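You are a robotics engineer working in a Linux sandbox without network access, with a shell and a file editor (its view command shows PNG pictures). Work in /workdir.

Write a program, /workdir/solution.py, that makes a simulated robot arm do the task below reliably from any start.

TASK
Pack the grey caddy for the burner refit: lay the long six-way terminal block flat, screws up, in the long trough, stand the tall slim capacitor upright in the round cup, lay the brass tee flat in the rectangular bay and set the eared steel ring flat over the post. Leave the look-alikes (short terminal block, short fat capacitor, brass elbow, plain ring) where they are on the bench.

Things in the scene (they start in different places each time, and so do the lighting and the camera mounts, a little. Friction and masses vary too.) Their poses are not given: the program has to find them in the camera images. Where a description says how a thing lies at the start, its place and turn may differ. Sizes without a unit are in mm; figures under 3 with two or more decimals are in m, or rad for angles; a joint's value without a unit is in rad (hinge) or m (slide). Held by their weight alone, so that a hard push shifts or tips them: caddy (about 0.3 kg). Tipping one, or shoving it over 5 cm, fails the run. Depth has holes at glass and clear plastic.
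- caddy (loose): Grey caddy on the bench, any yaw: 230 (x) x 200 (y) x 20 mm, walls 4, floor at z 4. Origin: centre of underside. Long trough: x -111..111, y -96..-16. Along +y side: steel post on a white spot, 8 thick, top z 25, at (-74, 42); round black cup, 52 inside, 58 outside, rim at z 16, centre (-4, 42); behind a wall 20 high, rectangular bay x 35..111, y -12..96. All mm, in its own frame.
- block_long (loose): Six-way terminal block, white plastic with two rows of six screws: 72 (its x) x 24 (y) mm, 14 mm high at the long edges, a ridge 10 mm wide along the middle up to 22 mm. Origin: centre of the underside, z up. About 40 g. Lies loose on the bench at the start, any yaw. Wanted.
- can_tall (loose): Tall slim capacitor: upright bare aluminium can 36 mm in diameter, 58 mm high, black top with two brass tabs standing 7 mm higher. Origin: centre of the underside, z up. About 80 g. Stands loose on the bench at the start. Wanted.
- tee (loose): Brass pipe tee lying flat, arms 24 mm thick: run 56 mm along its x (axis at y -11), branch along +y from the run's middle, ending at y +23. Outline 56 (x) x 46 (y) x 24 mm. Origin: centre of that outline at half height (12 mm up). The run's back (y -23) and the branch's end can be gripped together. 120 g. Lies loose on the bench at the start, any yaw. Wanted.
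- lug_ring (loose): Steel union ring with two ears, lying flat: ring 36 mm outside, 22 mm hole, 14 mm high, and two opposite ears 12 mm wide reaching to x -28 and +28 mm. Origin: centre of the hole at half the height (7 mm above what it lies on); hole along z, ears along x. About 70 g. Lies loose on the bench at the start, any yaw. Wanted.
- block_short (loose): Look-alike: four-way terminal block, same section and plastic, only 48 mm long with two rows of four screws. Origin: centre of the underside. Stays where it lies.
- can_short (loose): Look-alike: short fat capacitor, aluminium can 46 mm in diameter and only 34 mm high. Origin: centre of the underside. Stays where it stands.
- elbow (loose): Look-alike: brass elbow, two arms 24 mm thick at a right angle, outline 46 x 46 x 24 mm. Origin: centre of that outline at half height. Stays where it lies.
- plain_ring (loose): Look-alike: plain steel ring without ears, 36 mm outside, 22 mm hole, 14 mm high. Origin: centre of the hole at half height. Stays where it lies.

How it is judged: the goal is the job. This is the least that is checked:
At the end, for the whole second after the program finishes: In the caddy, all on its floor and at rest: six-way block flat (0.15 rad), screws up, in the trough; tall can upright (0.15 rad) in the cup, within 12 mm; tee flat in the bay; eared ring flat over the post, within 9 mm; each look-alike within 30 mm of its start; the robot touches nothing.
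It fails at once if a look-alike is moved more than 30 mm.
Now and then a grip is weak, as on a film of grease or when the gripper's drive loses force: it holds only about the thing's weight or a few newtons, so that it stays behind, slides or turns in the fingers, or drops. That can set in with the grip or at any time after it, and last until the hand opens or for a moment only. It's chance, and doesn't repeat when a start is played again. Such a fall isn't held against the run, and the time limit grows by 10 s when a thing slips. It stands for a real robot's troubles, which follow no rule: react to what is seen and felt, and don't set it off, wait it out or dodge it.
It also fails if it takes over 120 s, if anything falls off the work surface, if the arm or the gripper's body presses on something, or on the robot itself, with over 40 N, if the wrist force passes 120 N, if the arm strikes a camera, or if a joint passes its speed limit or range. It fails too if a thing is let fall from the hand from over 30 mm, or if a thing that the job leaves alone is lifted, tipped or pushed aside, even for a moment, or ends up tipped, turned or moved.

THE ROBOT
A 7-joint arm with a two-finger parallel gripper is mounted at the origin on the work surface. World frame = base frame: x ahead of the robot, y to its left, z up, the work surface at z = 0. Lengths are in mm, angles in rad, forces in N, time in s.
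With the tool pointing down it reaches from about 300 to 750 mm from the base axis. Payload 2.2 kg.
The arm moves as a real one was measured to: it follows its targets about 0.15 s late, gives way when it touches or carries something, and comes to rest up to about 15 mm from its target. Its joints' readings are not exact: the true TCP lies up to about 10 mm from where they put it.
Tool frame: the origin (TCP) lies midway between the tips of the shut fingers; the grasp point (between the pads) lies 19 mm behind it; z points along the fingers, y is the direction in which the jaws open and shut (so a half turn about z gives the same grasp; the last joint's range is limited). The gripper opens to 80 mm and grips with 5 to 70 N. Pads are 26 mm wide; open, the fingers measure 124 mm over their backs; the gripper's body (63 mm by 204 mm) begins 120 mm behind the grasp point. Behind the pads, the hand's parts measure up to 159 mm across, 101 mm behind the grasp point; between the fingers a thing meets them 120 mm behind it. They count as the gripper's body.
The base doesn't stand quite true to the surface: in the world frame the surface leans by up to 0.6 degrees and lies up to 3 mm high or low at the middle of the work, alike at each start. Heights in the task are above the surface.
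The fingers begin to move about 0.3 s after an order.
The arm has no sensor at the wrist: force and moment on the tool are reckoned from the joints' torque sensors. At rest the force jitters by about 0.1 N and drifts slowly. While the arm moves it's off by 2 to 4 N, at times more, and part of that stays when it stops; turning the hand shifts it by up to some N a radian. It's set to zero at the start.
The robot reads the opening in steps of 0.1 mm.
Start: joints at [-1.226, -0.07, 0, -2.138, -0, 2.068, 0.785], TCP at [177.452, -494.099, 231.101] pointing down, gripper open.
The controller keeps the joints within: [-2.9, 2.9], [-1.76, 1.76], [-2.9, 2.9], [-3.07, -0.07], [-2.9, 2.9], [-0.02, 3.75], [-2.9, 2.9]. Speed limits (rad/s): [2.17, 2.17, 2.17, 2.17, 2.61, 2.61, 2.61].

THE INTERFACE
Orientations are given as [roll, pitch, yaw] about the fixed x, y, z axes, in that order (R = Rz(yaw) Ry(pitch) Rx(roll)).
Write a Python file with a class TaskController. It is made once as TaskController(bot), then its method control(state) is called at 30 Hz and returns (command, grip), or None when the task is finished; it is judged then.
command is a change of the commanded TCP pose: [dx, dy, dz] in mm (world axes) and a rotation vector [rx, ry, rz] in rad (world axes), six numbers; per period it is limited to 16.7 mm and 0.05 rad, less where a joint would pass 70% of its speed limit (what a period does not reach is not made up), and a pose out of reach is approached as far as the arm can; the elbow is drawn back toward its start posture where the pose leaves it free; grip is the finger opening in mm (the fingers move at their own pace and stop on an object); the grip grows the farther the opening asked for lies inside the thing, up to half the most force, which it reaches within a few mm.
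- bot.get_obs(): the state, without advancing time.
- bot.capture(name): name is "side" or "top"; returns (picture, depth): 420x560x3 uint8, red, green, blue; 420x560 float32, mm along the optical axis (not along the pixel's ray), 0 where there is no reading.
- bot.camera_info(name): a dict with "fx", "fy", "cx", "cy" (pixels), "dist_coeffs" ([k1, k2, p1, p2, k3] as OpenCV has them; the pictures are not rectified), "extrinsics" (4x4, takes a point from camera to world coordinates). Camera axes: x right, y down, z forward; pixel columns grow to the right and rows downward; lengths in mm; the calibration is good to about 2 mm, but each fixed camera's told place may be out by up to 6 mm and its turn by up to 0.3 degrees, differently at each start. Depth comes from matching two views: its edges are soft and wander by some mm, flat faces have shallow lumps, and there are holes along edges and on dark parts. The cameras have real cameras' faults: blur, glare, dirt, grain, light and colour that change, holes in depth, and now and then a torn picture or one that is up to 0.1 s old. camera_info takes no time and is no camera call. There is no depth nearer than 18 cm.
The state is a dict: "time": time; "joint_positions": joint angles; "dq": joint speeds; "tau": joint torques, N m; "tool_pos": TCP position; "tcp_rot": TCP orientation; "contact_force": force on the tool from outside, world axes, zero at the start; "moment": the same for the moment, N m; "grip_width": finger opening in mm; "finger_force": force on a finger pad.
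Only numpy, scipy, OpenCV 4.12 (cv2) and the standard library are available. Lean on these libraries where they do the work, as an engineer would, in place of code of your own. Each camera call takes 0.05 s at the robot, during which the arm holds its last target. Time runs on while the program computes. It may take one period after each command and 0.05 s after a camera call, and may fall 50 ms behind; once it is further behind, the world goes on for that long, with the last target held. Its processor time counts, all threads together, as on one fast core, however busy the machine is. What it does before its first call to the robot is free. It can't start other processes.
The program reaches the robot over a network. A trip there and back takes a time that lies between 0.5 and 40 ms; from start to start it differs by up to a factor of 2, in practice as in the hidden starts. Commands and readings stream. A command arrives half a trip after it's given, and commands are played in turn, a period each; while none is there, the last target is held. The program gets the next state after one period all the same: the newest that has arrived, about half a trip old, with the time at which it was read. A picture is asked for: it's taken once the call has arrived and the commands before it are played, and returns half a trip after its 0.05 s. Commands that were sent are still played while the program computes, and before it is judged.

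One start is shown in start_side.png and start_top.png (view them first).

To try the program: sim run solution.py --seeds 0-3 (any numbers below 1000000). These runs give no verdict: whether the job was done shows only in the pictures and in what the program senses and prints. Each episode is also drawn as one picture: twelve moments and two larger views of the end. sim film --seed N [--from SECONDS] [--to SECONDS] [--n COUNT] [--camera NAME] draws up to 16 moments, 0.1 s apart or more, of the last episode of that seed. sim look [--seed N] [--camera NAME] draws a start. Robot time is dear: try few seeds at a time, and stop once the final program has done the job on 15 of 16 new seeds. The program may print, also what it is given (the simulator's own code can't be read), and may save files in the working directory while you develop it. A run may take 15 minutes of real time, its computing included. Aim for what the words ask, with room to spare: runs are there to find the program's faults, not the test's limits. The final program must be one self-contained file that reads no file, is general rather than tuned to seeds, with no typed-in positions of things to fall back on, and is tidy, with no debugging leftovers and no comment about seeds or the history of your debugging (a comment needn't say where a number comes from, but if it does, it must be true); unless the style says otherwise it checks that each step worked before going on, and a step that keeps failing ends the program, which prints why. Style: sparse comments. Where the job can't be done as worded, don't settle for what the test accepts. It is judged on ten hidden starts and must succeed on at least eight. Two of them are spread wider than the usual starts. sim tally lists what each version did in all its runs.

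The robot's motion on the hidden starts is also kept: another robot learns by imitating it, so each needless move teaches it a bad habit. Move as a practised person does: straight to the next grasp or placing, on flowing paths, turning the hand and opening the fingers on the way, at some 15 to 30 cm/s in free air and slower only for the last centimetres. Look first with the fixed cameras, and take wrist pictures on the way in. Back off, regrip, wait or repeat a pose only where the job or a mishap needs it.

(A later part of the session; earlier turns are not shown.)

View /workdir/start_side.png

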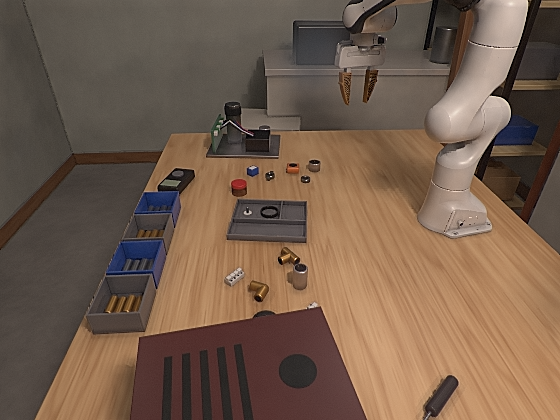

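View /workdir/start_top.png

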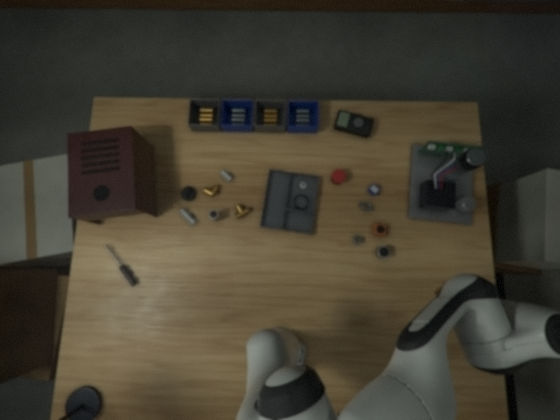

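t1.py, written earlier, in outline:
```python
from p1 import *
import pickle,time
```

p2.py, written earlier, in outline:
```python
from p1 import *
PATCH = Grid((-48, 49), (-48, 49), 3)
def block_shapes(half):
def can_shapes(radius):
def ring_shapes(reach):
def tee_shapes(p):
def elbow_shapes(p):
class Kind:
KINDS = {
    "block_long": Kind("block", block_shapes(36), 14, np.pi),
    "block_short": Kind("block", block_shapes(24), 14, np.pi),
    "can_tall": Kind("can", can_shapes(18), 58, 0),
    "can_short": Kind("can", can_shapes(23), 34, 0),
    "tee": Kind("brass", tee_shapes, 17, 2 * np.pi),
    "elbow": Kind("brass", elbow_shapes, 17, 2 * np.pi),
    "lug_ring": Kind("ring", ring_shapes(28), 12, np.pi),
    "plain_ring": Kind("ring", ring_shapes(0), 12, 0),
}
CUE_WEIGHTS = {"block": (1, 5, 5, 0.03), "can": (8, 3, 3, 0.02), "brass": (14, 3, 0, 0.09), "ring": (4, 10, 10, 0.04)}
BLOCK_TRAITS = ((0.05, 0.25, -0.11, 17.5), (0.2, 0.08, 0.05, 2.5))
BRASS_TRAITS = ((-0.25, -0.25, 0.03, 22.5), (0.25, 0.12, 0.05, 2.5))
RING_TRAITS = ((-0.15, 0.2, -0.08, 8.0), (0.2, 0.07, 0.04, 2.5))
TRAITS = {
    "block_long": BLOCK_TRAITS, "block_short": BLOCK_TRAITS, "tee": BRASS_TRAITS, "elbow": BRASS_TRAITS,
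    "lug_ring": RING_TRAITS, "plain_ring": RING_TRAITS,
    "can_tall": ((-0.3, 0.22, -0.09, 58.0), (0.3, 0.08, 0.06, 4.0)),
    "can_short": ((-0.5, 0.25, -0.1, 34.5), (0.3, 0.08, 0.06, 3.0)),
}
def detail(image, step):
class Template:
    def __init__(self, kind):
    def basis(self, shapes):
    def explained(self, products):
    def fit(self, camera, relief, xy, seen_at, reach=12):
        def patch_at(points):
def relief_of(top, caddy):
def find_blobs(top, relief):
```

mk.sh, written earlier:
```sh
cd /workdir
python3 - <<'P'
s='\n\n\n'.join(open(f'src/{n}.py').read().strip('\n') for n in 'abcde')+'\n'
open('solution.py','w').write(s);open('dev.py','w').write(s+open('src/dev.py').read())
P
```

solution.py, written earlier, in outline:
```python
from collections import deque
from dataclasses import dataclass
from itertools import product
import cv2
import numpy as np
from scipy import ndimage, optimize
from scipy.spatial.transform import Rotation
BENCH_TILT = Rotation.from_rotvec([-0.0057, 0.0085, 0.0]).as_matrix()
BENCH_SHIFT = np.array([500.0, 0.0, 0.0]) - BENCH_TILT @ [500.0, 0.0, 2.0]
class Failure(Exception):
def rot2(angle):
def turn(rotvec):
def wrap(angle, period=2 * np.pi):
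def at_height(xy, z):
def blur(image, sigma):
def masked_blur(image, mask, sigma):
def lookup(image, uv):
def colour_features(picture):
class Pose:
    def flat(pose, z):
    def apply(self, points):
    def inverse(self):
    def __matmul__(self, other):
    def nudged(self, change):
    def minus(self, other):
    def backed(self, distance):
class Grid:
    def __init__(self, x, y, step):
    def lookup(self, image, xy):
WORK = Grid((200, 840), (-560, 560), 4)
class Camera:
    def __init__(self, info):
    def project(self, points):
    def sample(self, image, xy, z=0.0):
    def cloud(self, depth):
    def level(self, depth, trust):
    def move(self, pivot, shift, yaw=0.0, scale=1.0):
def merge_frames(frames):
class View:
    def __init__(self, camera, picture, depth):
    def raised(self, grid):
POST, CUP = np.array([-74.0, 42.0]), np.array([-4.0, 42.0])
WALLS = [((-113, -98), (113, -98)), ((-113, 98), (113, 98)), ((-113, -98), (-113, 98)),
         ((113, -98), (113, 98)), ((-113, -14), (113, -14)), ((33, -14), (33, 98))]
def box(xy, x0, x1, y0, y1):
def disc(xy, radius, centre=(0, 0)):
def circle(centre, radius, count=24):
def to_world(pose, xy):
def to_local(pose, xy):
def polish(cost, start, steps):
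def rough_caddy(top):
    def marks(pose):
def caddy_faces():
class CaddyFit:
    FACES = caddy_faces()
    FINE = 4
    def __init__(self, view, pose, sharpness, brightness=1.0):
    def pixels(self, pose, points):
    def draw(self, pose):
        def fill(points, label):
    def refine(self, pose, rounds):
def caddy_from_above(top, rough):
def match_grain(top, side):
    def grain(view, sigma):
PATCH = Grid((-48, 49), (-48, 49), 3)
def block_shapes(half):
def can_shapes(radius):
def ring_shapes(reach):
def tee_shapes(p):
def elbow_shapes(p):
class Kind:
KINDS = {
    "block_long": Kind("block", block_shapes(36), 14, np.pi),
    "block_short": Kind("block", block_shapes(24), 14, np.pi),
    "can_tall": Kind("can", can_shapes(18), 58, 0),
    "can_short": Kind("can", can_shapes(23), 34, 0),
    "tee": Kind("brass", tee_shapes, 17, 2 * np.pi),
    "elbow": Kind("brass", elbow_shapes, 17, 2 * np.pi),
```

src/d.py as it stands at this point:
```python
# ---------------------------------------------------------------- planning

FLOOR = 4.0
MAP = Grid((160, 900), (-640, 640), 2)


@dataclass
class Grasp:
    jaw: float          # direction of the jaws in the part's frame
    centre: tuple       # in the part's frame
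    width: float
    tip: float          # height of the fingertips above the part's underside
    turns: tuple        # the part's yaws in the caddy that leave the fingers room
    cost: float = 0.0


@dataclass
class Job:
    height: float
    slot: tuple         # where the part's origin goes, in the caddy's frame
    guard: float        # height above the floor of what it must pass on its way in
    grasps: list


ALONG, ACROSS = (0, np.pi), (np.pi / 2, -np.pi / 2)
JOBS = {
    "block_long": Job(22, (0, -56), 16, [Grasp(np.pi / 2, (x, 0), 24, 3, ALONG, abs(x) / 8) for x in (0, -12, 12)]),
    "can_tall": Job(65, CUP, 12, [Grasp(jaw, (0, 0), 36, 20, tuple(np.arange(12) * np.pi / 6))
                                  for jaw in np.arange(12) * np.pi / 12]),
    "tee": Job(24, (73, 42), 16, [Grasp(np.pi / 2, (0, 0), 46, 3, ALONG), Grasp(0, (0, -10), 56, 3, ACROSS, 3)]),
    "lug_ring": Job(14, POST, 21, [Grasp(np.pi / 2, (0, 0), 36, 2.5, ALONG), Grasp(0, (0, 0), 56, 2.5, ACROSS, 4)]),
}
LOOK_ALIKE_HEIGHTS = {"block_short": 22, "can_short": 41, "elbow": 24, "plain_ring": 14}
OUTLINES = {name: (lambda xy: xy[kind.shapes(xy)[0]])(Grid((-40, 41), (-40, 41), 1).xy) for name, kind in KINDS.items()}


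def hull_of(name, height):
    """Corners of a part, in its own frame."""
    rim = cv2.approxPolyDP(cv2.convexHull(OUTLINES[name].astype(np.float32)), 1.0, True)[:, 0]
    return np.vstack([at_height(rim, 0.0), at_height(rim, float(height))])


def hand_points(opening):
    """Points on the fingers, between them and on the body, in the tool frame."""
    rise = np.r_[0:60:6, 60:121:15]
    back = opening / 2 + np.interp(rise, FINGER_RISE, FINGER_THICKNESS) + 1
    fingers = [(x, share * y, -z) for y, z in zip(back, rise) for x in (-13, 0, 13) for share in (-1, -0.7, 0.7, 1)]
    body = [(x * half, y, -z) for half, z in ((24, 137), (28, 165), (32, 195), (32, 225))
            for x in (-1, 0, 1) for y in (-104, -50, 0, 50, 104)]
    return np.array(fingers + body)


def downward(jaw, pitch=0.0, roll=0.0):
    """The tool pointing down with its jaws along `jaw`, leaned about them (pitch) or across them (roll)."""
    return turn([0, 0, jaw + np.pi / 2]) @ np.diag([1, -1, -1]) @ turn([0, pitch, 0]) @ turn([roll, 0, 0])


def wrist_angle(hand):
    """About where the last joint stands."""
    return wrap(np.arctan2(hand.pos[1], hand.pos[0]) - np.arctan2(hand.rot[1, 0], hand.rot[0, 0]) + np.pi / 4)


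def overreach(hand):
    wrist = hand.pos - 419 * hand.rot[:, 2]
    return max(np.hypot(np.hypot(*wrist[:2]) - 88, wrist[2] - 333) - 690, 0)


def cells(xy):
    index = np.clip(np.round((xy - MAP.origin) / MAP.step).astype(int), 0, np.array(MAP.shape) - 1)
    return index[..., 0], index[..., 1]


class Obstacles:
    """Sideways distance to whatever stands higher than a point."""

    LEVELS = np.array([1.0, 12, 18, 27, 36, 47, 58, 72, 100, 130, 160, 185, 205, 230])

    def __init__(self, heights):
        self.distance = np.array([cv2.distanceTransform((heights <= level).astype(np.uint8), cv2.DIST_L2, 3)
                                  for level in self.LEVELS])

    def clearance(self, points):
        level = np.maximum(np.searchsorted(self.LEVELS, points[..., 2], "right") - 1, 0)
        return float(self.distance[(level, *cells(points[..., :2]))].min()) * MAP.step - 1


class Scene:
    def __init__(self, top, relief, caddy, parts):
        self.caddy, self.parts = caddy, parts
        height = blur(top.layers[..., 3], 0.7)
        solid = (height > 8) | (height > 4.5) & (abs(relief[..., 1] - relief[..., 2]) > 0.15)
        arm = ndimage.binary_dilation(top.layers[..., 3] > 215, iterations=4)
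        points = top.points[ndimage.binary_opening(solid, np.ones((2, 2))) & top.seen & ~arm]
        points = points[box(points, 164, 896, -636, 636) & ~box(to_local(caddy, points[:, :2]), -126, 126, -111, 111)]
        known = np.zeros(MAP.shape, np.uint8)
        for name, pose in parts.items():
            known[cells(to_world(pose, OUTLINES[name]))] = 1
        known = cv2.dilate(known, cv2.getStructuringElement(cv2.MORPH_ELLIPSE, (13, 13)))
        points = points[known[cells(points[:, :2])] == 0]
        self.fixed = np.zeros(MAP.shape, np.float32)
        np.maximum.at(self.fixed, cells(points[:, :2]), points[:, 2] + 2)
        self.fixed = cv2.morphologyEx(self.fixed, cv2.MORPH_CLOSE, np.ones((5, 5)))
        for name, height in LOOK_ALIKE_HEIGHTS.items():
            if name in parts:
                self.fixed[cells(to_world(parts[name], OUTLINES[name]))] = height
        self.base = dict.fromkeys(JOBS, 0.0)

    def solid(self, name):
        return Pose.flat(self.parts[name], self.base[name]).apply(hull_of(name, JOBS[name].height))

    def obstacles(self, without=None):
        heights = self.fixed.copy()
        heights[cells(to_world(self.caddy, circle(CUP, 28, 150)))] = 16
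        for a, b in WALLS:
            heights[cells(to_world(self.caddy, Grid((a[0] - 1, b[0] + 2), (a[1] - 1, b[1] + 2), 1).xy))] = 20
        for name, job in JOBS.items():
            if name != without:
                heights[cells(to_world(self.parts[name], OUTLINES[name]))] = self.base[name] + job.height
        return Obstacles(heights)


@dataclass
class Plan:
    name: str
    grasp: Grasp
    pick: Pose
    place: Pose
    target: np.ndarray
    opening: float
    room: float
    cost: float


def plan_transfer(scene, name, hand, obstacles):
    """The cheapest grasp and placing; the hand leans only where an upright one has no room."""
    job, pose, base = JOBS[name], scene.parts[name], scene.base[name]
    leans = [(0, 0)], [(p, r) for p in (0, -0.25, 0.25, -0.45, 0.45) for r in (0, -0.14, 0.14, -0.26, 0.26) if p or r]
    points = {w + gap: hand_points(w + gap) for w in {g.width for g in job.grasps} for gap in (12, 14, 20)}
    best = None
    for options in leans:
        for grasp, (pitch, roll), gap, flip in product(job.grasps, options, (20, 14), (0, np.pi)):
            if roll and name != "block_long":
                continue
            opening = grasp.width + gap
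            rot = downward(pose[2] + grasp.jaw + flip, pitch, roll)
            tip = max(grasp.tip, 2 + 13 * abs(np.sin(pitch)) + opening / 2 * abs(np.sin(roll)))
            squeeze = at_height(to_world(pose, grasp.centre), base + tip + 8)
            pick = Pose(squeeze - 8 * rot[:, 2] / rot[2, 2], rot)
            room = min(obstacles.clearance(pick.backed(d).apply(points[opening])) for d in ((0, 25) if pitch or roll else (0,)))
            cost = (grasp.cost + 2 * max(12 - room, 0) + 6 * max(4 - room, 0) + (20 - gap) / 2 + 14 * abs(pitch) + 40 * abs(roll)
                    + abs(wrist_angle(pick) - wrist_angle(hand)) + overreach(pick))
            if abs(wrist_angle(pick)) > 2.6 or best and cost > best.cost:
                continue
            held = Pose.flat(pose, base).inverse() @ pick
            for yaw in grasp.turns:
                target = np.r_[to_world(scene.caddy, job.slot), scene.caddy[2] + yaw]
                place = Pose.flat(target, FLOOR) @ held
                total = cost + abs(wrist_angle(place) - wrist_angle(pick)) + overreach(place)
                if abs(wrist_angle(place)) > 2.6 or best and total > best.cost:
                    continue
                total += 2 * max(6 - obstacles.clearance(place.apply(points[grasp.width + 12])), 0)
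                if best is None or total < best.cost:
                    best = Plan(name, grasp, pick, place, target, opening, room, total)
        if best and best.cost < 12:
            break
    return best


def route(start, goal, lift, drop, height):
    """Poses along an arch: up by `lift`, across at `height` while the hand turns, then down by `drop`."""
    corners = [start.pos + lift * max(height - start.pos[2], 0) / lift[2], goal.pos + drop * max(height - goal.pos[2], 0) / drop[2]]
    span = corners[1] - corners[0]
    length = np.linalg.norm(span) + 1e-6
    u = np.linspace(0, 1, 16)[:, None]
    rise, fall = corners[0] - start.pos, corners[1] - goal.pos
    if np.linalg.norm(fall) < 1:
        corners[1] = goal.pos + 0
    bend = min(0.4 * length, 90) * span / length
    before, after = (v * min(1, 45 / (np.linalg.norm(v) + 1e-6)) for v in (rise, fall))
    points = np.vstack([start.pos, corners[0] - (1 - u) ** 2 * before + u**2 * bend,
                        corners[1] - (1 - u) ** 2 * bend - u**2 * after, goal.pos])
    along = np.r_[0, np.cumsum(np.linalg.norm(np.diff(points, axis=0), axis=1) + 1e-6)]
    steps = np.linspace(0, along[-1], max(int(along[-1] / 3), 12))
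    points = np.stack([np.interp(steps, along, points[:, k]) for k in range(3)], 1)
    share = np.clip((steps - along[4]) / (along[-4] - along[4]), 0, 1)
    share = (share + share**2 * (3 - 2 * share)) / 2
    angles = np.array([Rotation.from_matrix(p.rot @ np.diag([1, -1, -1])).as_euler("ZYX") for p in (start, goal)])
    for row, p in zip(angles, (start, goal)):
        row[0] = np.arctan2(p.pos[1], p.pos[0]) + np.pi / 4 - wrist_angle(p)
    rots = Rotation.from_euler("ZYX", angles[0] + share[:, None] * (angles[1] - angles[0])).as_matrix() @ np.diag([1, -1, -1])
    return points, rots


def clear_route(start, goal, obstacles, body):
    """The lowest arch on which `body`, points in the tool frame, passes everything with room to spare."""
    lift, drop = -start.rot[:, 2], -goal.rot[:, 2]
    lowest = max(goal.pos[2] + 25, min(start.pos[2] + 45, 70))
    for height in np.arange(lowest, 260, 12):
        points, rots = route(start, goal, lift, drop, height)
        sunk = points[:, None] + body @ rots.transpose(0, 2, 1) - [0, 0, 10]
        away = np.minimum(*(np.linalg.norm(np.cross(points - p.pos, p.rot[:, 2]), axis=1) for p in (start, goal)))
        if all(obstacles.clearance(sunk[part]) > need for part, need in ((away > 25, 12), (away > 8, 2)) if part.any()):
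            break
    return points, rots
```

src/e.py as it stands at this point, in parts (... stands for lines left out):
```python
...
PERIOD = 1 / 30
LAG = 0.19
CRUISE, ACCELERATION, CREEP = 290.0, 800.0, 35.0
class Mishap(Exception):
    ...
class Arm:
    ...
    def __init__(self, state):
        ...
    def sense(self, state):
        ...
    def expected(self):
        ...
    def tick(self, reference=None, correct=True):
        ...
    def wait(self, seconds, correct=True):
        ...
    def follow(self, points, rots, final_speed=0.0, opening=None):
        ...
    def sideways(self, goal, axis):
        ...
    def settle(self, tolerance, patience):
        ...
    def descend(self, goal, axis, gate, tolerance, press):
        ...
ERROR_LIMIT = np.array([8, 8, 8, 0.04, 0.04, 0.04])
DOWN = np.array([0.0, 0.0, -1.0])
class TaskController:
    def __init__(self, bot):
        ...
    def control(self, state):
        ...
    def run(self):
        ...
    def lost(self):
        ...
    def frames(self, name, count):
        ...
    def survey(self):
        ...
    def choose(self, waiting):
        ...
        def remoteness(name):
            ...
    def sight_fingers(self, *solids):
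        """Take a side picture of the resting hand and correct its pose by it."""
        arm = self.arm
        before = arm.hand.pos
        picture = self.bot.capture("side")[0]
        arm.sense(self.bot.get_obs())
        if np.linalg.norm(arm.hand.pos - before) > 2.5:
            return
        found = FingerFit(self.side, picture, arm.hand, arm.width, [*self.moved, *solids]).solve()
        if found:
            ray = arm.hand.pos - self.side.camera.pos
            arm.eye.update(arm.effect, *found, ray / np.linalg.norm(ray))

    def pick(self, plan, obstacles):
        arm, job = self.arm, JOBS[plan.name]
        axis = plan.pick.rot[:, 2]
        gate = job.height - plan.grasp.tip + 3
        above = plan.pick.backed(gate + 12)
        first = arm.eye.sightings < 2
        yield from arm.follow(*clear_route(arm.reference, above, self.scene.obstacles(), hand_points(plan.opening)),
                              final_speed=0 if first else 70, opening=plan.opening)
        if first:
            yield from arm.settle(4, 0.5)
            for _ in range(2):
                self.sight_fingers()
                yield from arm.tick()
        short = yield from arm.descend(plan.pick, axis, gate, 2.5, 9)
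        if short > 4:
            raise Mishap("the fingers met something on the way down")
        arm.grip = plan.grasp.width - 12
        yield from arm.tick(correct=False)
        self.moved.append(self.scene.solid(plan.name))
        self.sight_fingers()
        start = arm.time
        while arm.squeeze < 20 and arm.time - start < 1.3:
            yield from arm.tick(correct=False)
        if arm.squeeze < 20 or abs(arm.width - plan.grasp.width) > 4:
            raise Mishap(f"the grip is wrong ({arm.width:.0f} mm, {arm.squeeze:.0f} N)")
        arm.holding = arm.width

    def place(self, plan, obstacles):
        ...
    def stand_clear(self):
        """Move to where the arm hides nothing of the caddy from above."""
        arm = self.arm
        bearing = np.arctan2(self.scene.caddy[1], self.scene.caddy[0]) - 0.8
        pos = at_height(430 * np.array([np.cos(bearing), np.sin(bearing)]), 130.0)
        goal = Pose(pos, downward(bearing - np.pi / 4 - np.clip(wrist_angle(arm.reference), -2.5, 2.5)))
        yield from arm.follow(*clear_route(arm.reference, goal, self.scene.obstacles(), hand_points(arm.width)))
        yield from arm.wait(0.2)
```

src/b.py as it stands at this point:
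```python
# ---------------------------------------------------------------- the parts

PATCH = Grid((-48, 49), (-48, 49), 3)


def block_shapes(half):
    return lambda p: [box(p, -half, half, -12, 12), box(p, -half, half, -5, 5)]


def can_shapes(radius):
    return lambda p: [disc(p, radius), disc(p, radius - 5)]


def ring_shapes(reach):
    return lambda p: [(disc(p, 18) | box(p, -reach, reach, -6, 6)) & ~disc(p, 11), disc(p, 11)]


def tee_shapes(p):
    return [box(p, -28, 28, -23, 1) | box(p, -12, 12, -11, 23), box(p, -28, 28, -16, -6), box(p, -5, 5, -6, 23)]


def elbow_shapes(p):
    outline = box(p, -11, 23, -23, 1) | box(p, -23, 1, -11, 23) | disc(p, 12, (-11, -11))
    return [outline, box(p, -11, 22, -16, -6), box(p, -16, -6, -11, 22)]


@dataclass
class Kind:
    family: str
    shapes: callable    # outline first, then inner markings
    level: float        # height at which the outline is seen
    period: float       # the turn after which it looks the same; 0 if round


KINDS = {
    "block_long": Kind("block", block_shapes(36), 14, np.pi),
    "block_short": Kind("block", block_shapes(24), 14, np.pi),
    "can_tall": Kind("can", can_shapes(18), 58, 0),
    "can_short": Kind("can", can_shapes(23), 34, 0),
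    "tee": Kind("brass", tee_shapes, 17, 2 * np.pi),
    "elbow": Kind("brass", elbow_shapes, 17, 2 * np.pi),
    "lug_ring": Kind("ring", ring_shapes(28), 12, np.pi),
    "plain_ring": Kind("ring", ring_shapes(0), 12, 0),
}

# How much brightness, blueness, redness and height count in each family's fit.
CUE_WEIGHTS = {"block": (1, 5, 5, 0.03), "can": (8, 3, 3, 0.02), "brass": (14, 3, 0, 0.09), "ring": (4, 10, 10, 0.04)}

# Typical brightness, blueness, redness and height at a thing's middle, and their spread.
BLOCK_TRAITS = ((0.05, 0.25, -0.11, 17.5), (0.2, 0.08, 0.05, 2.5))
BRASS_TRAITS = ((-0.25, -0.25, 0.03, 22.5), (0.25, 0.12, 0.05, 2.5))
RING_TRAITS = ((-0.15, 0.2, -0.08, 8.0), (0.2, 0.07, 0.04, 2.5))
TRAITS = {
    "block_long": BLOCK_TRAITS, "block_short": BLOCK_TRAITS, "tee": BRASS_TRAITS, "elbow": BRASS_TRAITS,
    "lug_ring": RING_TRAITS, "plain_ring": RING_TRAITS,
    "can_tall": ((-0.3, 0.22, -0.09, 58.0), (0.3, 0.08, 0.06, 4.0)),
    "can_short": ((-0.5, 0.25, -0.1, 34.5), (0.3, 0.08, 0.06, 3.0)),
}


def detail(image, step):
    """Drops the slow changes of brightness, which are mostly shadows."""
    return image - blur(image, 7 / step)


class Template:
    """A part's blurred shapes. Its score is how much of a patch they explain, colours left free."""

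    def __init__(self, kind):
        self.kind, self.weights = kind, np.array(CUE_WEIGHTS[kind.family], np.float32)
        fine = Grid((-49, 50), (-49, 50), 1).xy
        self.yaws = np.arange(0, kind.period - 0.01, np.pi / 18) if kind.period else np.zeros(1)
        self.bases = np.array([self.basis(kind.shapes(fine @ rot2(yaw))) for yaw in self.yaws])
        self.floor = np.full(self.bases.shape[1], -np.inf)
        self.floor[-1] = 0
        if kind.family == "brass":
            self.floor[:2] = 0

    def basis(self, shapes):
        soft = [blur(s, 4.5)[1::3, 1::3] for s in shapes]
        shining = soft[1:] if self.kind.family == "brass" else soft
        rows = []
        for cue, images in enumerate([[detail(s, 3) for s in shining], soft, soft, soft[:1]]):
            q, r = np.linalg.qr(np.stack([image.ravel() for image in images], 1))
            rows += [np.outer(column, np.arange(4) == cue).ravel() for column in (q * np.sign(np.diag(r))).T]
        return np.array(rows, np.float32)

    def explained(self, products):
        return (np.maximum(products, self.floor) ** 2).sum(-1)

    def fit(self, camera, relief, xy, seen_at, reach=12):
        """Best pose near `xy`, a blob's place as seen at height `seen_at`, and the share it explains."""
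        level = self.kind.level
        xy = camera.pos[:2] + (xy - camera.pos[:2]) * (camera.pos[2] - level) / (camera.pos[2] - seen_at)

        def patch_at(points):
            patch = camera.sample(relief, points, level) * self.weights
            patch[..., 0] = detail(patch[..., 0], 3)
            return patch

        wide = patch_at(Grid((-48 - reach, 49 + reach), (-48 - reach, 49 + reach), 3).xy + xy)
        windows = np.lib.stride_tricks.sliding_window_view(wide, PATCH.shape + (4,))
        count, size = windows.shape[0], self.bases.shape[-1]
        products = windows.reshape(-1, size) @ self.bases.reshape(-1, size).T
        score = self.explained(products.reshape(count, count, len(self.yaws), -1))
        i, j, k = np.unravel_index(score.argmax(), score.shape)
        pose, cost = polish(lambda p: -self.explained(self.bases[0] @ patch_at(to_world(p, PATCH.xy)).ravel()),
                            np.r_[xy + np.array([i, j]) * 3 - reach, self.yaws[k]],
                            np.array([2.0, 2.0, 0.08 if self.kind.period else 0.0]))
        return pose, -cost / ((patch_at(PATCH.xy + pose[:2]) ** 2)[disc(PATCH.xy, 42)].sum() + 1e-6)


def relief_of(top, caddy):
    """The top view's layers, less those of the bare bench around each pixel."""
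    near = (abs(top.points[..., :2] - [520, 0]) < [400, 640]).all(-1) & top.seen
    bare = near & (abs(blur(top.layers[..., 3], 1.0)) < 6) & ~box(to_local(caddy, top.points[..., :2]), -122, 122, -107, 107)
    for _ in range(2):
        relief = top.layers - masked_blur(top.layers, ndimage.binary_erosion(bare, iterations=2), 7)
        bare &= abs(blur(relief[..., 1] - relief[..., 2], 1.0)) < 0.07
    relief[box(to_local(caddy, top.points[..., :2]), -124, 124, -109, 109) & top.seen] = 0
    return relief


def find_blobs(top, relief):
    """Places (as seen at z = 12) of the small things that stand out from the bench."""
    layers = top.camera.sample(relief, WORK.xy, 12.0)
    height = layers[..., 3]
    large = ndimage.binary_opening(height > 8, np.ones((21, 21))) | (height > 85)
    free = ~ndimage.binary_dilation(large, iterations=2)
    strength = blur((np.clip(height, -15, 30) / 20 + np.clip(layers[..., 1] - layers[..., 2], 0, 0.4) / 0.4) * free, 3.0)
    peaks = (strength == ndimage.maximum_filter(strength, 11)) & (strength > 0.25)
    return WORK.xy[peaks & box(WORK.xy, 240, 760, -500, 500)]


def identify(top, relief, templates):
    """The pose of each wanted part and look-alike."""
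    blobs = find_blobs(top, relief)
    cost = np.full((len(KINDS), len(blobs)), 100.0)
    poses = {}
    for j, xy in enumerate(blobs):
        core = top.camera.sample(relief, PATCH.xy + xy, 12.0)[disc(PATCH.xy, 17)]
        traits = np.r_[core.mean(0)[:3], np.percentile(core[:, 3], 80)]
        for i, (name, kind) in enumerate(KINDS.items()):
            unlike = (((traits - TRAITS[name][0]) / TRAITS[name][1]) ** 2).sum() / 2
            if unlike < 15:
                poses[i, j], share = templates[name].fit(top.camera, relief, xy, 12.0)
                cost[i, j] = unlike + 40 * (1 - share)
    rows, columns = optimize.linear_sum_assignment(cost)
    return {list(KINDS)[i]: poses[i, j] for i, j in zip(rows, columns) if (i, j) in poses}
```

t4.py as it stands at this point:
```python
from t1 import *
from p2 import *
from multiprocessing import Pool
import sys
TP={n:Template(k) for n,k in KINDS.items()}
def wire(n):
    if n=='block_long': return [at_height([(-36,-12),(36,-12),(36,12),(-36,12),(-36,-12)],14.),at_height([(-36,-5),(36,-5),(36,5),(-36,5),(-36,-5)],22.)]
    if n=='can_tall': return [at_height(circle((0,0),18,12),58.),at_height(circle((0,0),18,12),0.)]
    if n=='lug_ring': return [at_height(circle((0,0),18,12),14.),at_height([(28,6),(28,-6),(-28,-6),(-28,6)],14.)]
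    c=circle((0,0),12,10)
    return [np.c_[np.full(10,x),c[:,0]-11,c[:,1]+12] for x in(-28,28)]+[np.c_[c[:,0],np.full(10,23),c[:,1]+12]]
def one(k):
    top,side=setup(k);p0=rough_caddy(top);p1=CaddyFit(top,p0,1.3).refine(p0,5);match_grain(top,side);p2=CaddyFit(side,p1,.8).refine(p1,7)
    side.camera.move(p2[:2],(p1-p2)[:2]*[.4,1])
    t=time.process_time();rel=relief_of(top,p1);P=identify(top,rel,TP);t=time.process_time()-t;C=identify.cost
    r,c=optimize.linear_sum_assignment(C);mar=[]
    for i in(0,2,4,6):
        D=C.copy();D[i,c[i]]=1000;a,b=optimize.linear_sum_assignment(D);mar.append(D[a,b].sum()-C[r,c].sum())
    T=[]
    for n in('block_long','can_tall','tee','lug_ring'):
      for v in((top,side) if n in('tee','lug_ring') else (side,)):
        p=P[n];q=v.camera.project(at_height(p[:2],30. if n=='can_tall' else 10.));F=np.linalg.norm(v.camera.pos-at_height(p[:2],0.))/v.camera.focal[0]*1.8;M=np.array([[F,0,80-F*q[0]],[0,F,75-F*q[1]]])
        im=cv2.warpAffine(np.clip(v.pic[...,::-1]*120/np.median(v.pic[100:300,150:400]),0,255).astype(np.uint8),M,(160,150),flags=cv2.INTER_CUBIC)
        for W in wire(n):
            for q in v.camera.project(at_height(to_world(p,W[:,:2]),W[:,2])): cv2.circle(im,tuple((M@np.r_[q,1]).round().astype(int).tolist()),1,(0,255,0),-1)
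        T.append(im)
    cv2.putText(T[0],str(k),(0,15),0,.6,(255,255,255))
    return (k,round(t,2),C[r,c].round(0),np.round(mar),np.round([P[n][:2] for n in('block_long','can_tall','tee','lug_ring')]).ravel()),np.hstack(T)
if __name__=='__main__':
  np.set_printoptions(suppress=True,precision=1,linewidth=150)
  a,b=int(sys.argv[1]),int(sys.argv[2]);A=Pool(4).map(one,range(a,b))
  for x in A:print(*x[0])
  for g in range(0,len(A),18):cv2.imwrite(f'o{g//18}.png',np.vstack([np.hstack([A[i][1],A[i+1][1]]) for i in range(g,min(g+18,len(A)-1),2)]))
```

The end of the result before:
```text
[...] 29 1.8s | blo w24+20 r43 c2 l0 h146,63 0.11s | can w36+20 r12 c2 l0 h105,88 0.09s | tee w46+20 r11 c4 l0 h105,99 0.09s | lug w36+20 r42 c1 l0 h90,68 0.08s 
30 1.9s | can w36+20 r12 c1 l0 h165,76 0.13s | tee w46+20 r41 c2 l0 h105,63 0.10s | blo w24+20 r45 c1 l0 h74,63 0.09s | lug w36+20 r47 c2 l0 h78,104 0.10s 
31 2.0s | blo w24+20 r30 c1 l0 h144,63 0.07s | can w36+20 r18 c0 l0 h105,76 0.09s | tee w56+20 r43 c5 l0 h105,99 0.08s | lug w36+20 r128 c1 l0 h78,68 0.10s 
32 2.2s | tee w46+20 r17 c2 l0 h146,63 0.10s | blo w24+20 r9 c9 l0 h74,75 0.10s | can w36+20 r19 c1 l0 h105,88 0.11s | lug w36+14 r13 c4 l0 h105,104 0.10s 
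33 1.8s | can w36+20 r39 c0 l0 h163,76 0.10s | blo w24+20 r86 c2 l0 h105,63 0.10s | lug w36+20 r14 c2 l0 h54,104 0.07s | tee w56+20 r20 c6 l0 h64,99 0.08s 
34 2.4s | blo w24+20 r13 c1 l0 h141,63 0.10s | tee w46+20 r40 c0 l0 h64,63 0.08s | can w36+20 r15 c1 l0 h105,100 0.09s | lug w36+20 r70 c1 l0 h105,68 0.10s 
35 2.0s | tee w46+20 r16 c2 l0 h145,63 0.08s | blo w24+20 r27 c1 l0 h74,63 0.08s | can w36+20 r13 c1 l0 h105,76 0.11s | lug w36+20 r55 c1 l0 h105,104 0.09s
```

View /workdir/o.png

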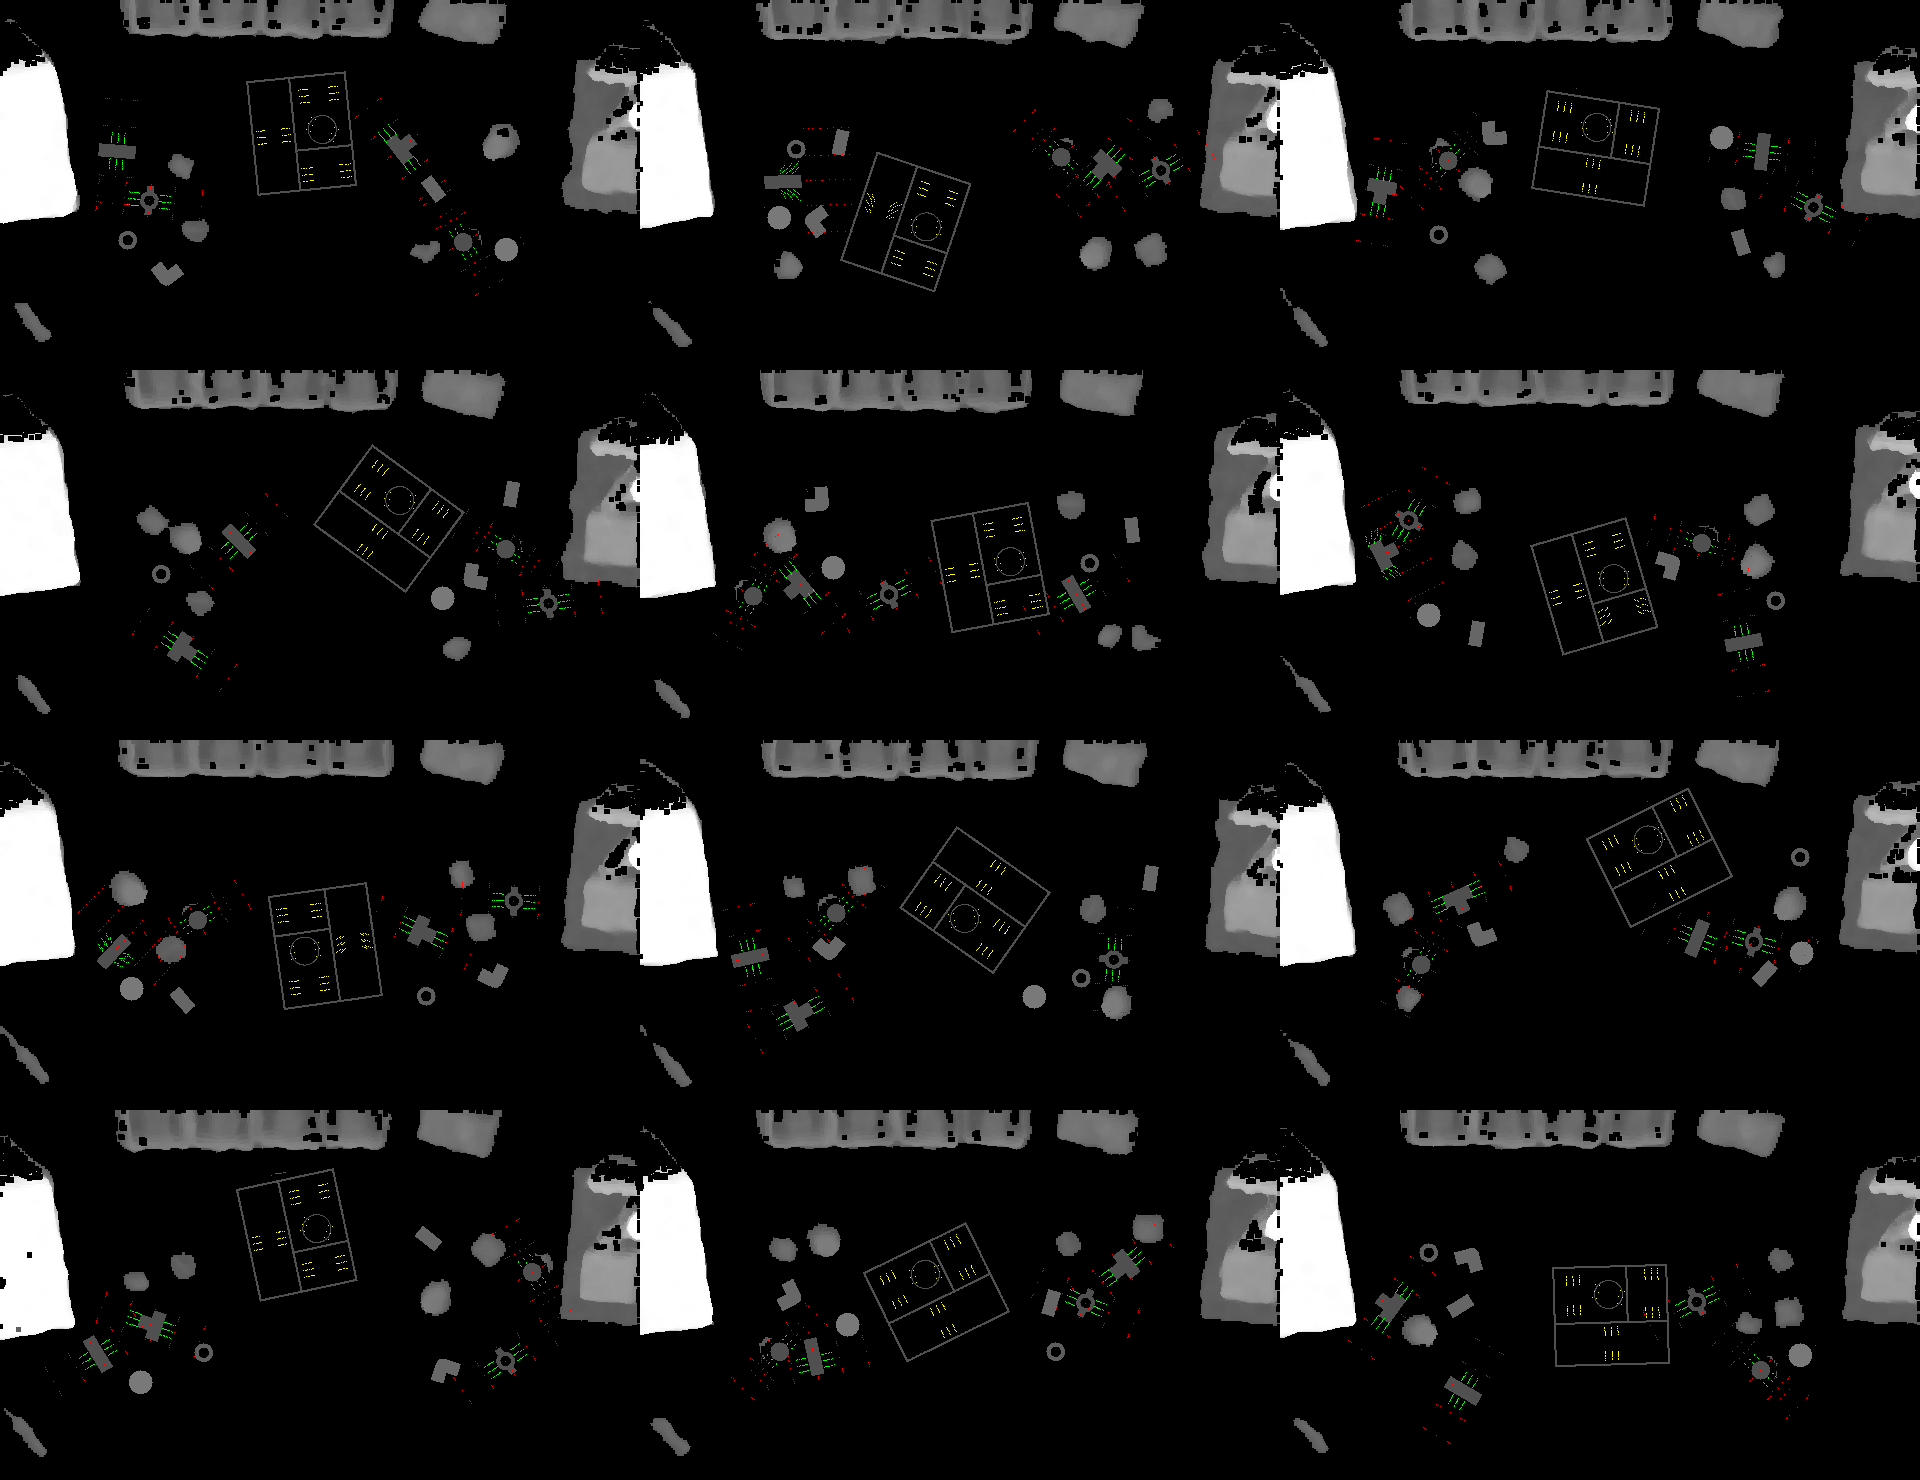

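```bash
cd /workdir; export OMP_NUM_THREADS=1 OPENBLAS_NUM_THREADS=1
python3 - <<'E'
s=open('src/d.py').read()
a=s.index("        points = top.points[ndimage.binary_opening");b=s.index("        self.fixed = np.zeros")
s=s[:a]+'''        known = np.zeros(solid.shape, np.uint8)
        for name, pose in parts.items():
            uv = top.camera.project(Pose.flat(pose, 0.0).apply(hull_of(name)))
            cv2.fillConvexPoly(known, cv2.convexHull(np.round(uv).astype(np.int32)), 1)
        known = cv2.dilate(known, cv2.getStructuringElement(cv2.MORPH_ELLIPSE, (7, 7)))
        points = top.points[ndimage.binary_opening(solid & (known == 0), np.ones((2, 2))) & top.seen & ~arm]
        points = points[box(points, 164, 896, -636, 636) & ~box(to_local(caddy, points[:, :2]), -126, 126, -111, 111)]
'''+s[b:]
s=s.replace('''        for name, height in LOOK_ALIKE_HEIGHTS.items():
            if name in parts:
                self.fixed[cells(to_world(parts[name], OUTLINES[name]))] = height
''','''        for name in parts.keys() - JOBS.keys():
            self.fixed[cells(to_world(parts[name], OUTLINES[name]))] = KINDS[name].height
''')
s=s.replace('LOOK_ALIKE_HEIGHTS = {"block_short": 22, "can_short": 41, "elbow": 24, "plain_ring": 14}\n','')
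s=s.replace("def hull_of(name, height):","def hull_of(name):").replace("float(height))","float(KINDS[name].height))").replace("hull_of(name, JOBS[name].height)","hull_of(name)")
s=s.replace("    height: float\n    slot","    slot").replace("Job(22, ","Job(").replace("Job(65, ","Job(").replace("Job(24, ","Job(").replace("Job(14, ","Job(")
s=s.replace("for name, job in JOBS.items():\n            if name != without","for name in JOBS:\n            if name != without").replace("+ job.height","+ KINDS[name].height")
s=s.replace("for x in (0, -12, 12)","for x in (0, -10, 10, -20, 20)")
open('src/d.py','w').write(s)
s=open('src/e.py').read()
s=s.replace("arm, job = self.arm, JOBS[plan.name]\n        axis","arm = self.arm\n        axis").replace("gate = job.height -","gate = KINDS[plan.name].height -")
open('src/e.py','w').write(s)
s=open('src/b.py').read()
s=s.replace("    level: float  ","    height: float\n    level: float  ")
for a,b in(("block_shapes(36), ",22),("block_shapes(24), ",22),("can_shapes(18), ",65),("can_shapes(23), ",41),('"brass", tee_shapes, ',24),('"brass", elbow_shapes, ',24),("ring_shapes(28), ",14),("ring_shapes(0), ",14)): s=s.replace(a,f"{a}{b}, ")
s=s.replace('''        def patch_at(points):
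            patch = camera.sample(relief, points, level) * self.weights
            patch[..., 0] = detail(patch[..., 0], 3)
            return patch

''','''        def patch_at(points):
            patch = camera.sample(relief, points, level) * weights
            patch[..., 0] = detail(patch[..., 0], 3)
            return patch

        weights = np.float32(1)
        energy = (patch_at(PATCH.xy + xy)[disc(PATCH.xy, 33)] ** 2).mean(0)
        weights = np.sqrt(self.shares / (energy + CUE_NOISE**2)).astype(np.float32)
''')
s=s.replace("self.kind, self.weights = kind, np.array(CUE_WEIGHTS[kind.family], np.float32)","self.kind, self.shares = kind, np.array(CUE_SHARES[kind.family])")
a=s.index("CUE_WEIGHTS =");b=s.index("\n",a)
s=s[:a]+'''CUE_SHARES = {"block": (0.05, 0.6, 0.25, 0.1), "can": (0.5, 0.15, 0.1, 0.25),
              "brass": (0.4, 0.2, 0.0, 0.4), "ring": (0.1, 0.6, 0.27, 0.03)}
CUE_NOISE = np.array([0.01, 0.02, 0.02, 2.0])'''+s[b:]
s=s.replace("BRASS_TRAITS = ((-0.25, -0.25, 0.03, 22.5), (0.25, 0.12, 0.05, 2.5))","BRASS_TRAITS = ((-0.25, -0.16, 0.03, 22.5), (0.25, 0.04, 0.05, 2.5))")
s=s.replace("        traits = np.r_[core.mean(0)[:3], np.percentile(core[:, 3], 80)]\n","        traits = np.r_[core.mean(0)[:3], np.percentile(core[:, 3], 80)]\n        traits[1] = max(traits[1], -0.16)\n")
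open('src/b.py','w').write(s)
s=open('t4.py').read()
s=s.replace("from t1 import *\nfrom p2 import *","""import solution,pickle,time
from solution import *
_l=optimize.linear_sum_assignment
def spy(c):identify.cost=c;return _l(c)
optimize.linear_sum_assignment=spy
def setup(k):
    d=pickle.load(open(f'data/c{k}.pkl','rb'));V={}
    for c,tr in(('top',.35),('side',.85)):
        cam=Camera(d[c+'_info']);pic,dp=merge_frames(d[c]);cam.level(dp,tr);V[c]=View(cam,pic,dp);V[c].pic=pic
    return V['top'],V['side']""").replace("p1=CaddyFit(top,p0,1.3).refine(p0,5)","p1=caddy_from_above(top,p0)")
open('t4.py','w').write(s)
E
sed -i 's/job.height/KINDS[p.name].height/' t8.py; sh mk.sh; python3 t4.py 0 36 | cut -c1-100; sim run dev.py --seeds 0-1
```

```text
0 0.54 [ 4.  3.  7.  6.  7. 12.  7.  6.] [12. 41. 12.  6.] [ 596.  405.  415. -287.  606. -169.  497
1 0.64 [ 2.  3.  5.  7. 15. 11.  7.  6.] [10. 95.  4.  7.] [ 502.  296.  440.  214.  403. -202.  303
2 0.43 [ 4.  4. 10.  7. 12. 16.  5.  8.] [12. 90.  6.  7.] [ 583. -394.  568.  241.  294. -308.  398
3 0.52 [ 1.  3.  6.  7. 12. 14.  7. 10.] [11. 94.  8.  6.] [ 411.  199.  536. -241.  614.  368.  430
4 0.55 [ 3.  3. 10. 14.  9. 17.  6.  9.] [12. 90. 10.  3.] [ 535.  353.  584. -203.  564. -289.  558
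5 0.53 [ 3.  3.  7.  6. 12. 11.  6. 14.] [13. 25.  7.  3.] [ 557. -181.  495.  411.  328. -285.  601
6 0.5 [ 2.  4.  7.  8.  7. 10.  6.  8.] [12. 93. 12.  5.] [ 572.  256.  399. -227.  593.  362.  430.
7 0.56 [ 3.  2.  9.  8. 16. 10.  5.  8.] [14. 91.  6.  6.] [ 596. -326.  578.  303.  514.  437.  485
8 0.49 [ 3.  2.  6.  8. 13. 19.  4.  8.] [13. 94.  5.  5.] [ 359.  264.  610. -215.  505. -203.  457
9 0.55 [ 2.  4.  7.  7. 13. 10.  9.  7.] [11. 93.  6.  4.] [ 410. -320.  557. -154.  446.  251.  488
10 0.54 [ 3.  4. 11.  8. 10. 16.  6. 11.] [12. 89.  6.  3.] [ 557.  161.  540. -373.  340.  270.  43
11 0.61 [ 7.  3.  6.  8. 13. 14.  6.  7.] [ 9. 94.  6.  5.] [ 449. -235.  446.  413.  463.  326.  44
12 0.54 [ 1.  3.  7.  6. 11. 13.  4.  5.] [15. 93.  9.  7.] [ 287. -309.  540.  307.  586. -320.  44
13 0.58 [2. 3. 7. 8. 8. 8. 7. 5.] [13. 93.  7.  7.] [ 507. -222.  371. -219.  364.  321.  605.  351.
14 0.54 [ 2.  3.  7.  7. 12. 12.  5.  5.] [13. 93.  5.  7.] [ 356. -248.  405.  147.  466.  324.  58
15 0.56 [2. 2. 8. 6. 9. 9. 4. 5.] [14. 92. 11.  8.] [ 353. -288.  553. -204.  532.  427.  599.  382.
16 0.57 [ 1.  4.  9.  8.  9. 11.  4.  6.] [12. 21.  9.  4.] [ 398. -337.  475.  206.  509. -287.  45
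17 0.52 [ 3.  4. 10.  8.  8.  9.  6.  8.] [12. 90. 13.  5.] [ 583. -336.  408.  308.  439. -363.  33
18 0.59 [ 2.  4. 13.  6. 10. 10.  8. 12.] [13. 87.  9.  4.] [ 426.  384.  337.  323.  509. -345.  40
19 0.57 [ 1.  3.  7.  7. 11.  8.  5.  4.] [13. 93.  9.  6.] [ 332. -365.  494.  345.  396.  353.  61
20 0.6 [ 4.  3.  5.  5. 11. 10.  5.  7.] [11. 95.  9.  7.] [ 475.  412.  539.  243.  514. -208.  576
21 0.56 [ 3.  3.  6.  6. 10. 10.  6. 10.] [14. 94. 11.  4.] [ 660. -285.  362. -224.  620. -362.  52
22 0.53 [ 2.  2.  8.  5. 12. 10.  7.  5.] [13. 92.  7.  6.] [ 464.  418.  552.  246.  352.  317.  46
23 0.52 [ 2.  2.  8.  7. 10. 11.  4.  5.] [16. 92. 10.  6.] [ 502.  128.  557.  229.  651. -301.  46
24 0.63 [1. 4. 7. 7. 9. 9. 4. 5.] [14. 93.  6.  7.] [ 503. -195.  450.  356.  575.  279.  495. -309.
25 0.53 [ 2.  4.  7.  8. 13. 10.  5.  5.] [11. 93.  7.  7.] [ 329.  300.  502. -143.  451.  299.  61
26 0.66 [ 2.  2.  5.  8. 13. 12.  5.  6.] [12. 42.  7.  6.] [ 434. -242.  529. -358.  570. -224.  44
27 0.6 [ 2.  3.  9.  6.  8. 13.  6.  8.] [12. 91.  7.  5.] [ 459. -302.  449.  407.  629.  237.  383
28 0.54 [ 2.  2. 10.  6. 13.  9.  4.  4.] [13. 90.  8.  8.] [521. 279. 413. 245. 429. 325. 346. 379.
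29 0.59 [ 3.  2.  8.  6. 10.  9.  4.  4.] [12. 92.  9.  6.] [ 625. -329.  462.  306.  560.  322.  41
30 0.55 [ 3.  3.  7.  7. 13. 11.  5.  5.] [13. 93.  8.  4.] [ 410.  444.  575. -425.  470.  338.  39
31 0.56 [ 2.  3.  7.  7. 11.  8.  5.  7.] [12. 36.  7.  4.] [ 439. -290.  594.  333.  428.  304.  36
32 0.66 [ 5.  3. 10.  7. 10. 10.  5.  7.] [11. 25. 11.  5.] [ 405.  292.  416.  360.  584. -326.  51
33 0.57 [ 2.  2.  9.  6. 12.  8.  5.  6.] [13. 91.  7.  6.] [ 337.  273.  378. -323.  509.  422.  51
34 0.59 [ 2.  5.  7.  6. 12. 14.  4.  7.] [13. 30.  8.  4.] [ 363. -363.  560. -336.  386. -195.  42
35 0.65 [ 2.  3.  8.  7. 10.  9.  5.  7.] [13. 92.  8.  4.] [ 483.  188.  672.  252.  463. -261.  36
seed 0: stopped at 34.22 s: the program stopped with an error, or used up its computing time (34.22 s, 0.85 s of it while the program computed)
  peaks (forces smoothed over 0.04 s; joint_speed as a share of its limit): {'wrist_N': 9.11, 'joint_speed': 0.58}
  printed:
    Traceback (most recent call last):
      File "/workdir/dev.py", line 1166, in control
        pickle.dump(s.log,f);f.close();print('log',k,'eye',(a.eye.state-np.r_[JOINT_OFFSETS,np.zeros(5)])*np.r_[[1e3]*7,1,1,1,1e3,1e3],a.eye.sightings)
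        ~~~~~~~~~~~^^^^^^^^^
    OSError: [Errno 27] File too large
    1.3 can_tall at [ 415.7 -287.4   20. ] w36 open56 room 17 cost 0 lean 0 q7 0.7>0.7
       5.5 gripped 33.4 35N off [ 0.1 -0.7  0.  -0.3  0.1  0.6]
       8.5 placed off [ 2.1 -4.  -0.3 -1.5  0.1 -0.4] [643.4  -9.7  23.2]
    8.5 tee at [ 607.2 -169.2    3. ] w46 open66 room 54 cost 2 lean 0 q7 -0.1>0.7
       11.4 gripped 43.3 35N off [ 0.5 -0.9 -0.  -0.4 -0.2  0.6]
    tee: it slipped from the fingers
    14.4 lug_ring at [498.2 340.8   2.5] w36 open56 room 39 cost 2 lean 0 q7 1.5>0.7
    lug_ring: the grip is wrong (30 mm, 35 N)
    22.9 block_long at [597.1 404.6   3. ] w24 open44 room 43 cost 3 lean 0 q7 -0.1>0.8
       27.5 gripped 20.8 35N off [ 2.2 -0.5 -2.8 -0.5 -0.1 -0.4]
       30.7 placed off [ 1.4  0.4  0.8  0.5 -0.  -0.2] [628.2  91.7   4.3]
seed 1: ran (34.55 s, 0.63 s of it while the program computed)
  peaks (forces smoothed over 0.04 s; joint_speed as a share of its limit): {'wrist_N': 12.79, 'joint_speed': 0.61}
  printed:
    1.1 tee at [ 563.5 -289.4    3. ] w46 open66 room 43 cost 3 lean 0 q7 -0.5>-1.8
       5.7 gripped 43.3 35N off [ 0.5  0.3  0.2 -0.1 -0.1  0. ]
       9.6 placed off [ 1.4  0.1  0.4  0.1 -0.3  0.3] [372.4  91.1   7.7]
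    9.6 block_long at [535.1 353.7   3. ] w24 open44 room 16 cost 3 lean 0 q7 -0.2>-1.7
       12.7 gripped 21.7 35N off [ 2.1 -1.6 -1.5 -0.8 -0.3 -0.5]
       15.8 placed off [ 1.4  0.6  0.7  0.2 -0.2  0.1] [475.1 160.5   6.1]
    15.8 can_tall at [ 583.7 -203.3   20. ] w36 open56 room 142 cost 0 lean 0 q7 -1.6>-1.9
       19.7 gripped 33.4 35N off [ 1.8  2.8 -0.2  1.3 -0.5 -0.5]
       22.7 placed off [ 1.1  0.1  0.3 -0.1 -0.3  0.6] [444.2  66.8  24.1]
    22.7 lug_ring at [ 557.8 -403.1    2.5] w36 open56 room 46 cost 3 lean 0 q7 -0.4>1.2
       26.7 gripped 32.0 35N off [ 1.3 -0.5 -1.8  0.1 -0.4 -0.2]
       30.3 placed off [ 2.   0.2  1.5 -0.1 -0.4 -0.7] [513.7  43.8   5.5]
    log 0 eye [ 0.1 -0.4  0.3  0.3  0.   0.1  0.  -3.4 -1.2  0.1  0.8  1.1] 6
seed 0 drawn, picture: /workdir/pics/film_43_0.png
seed 1 drawn, picture: /workdir/pics/film_43_1.png
2 run
```

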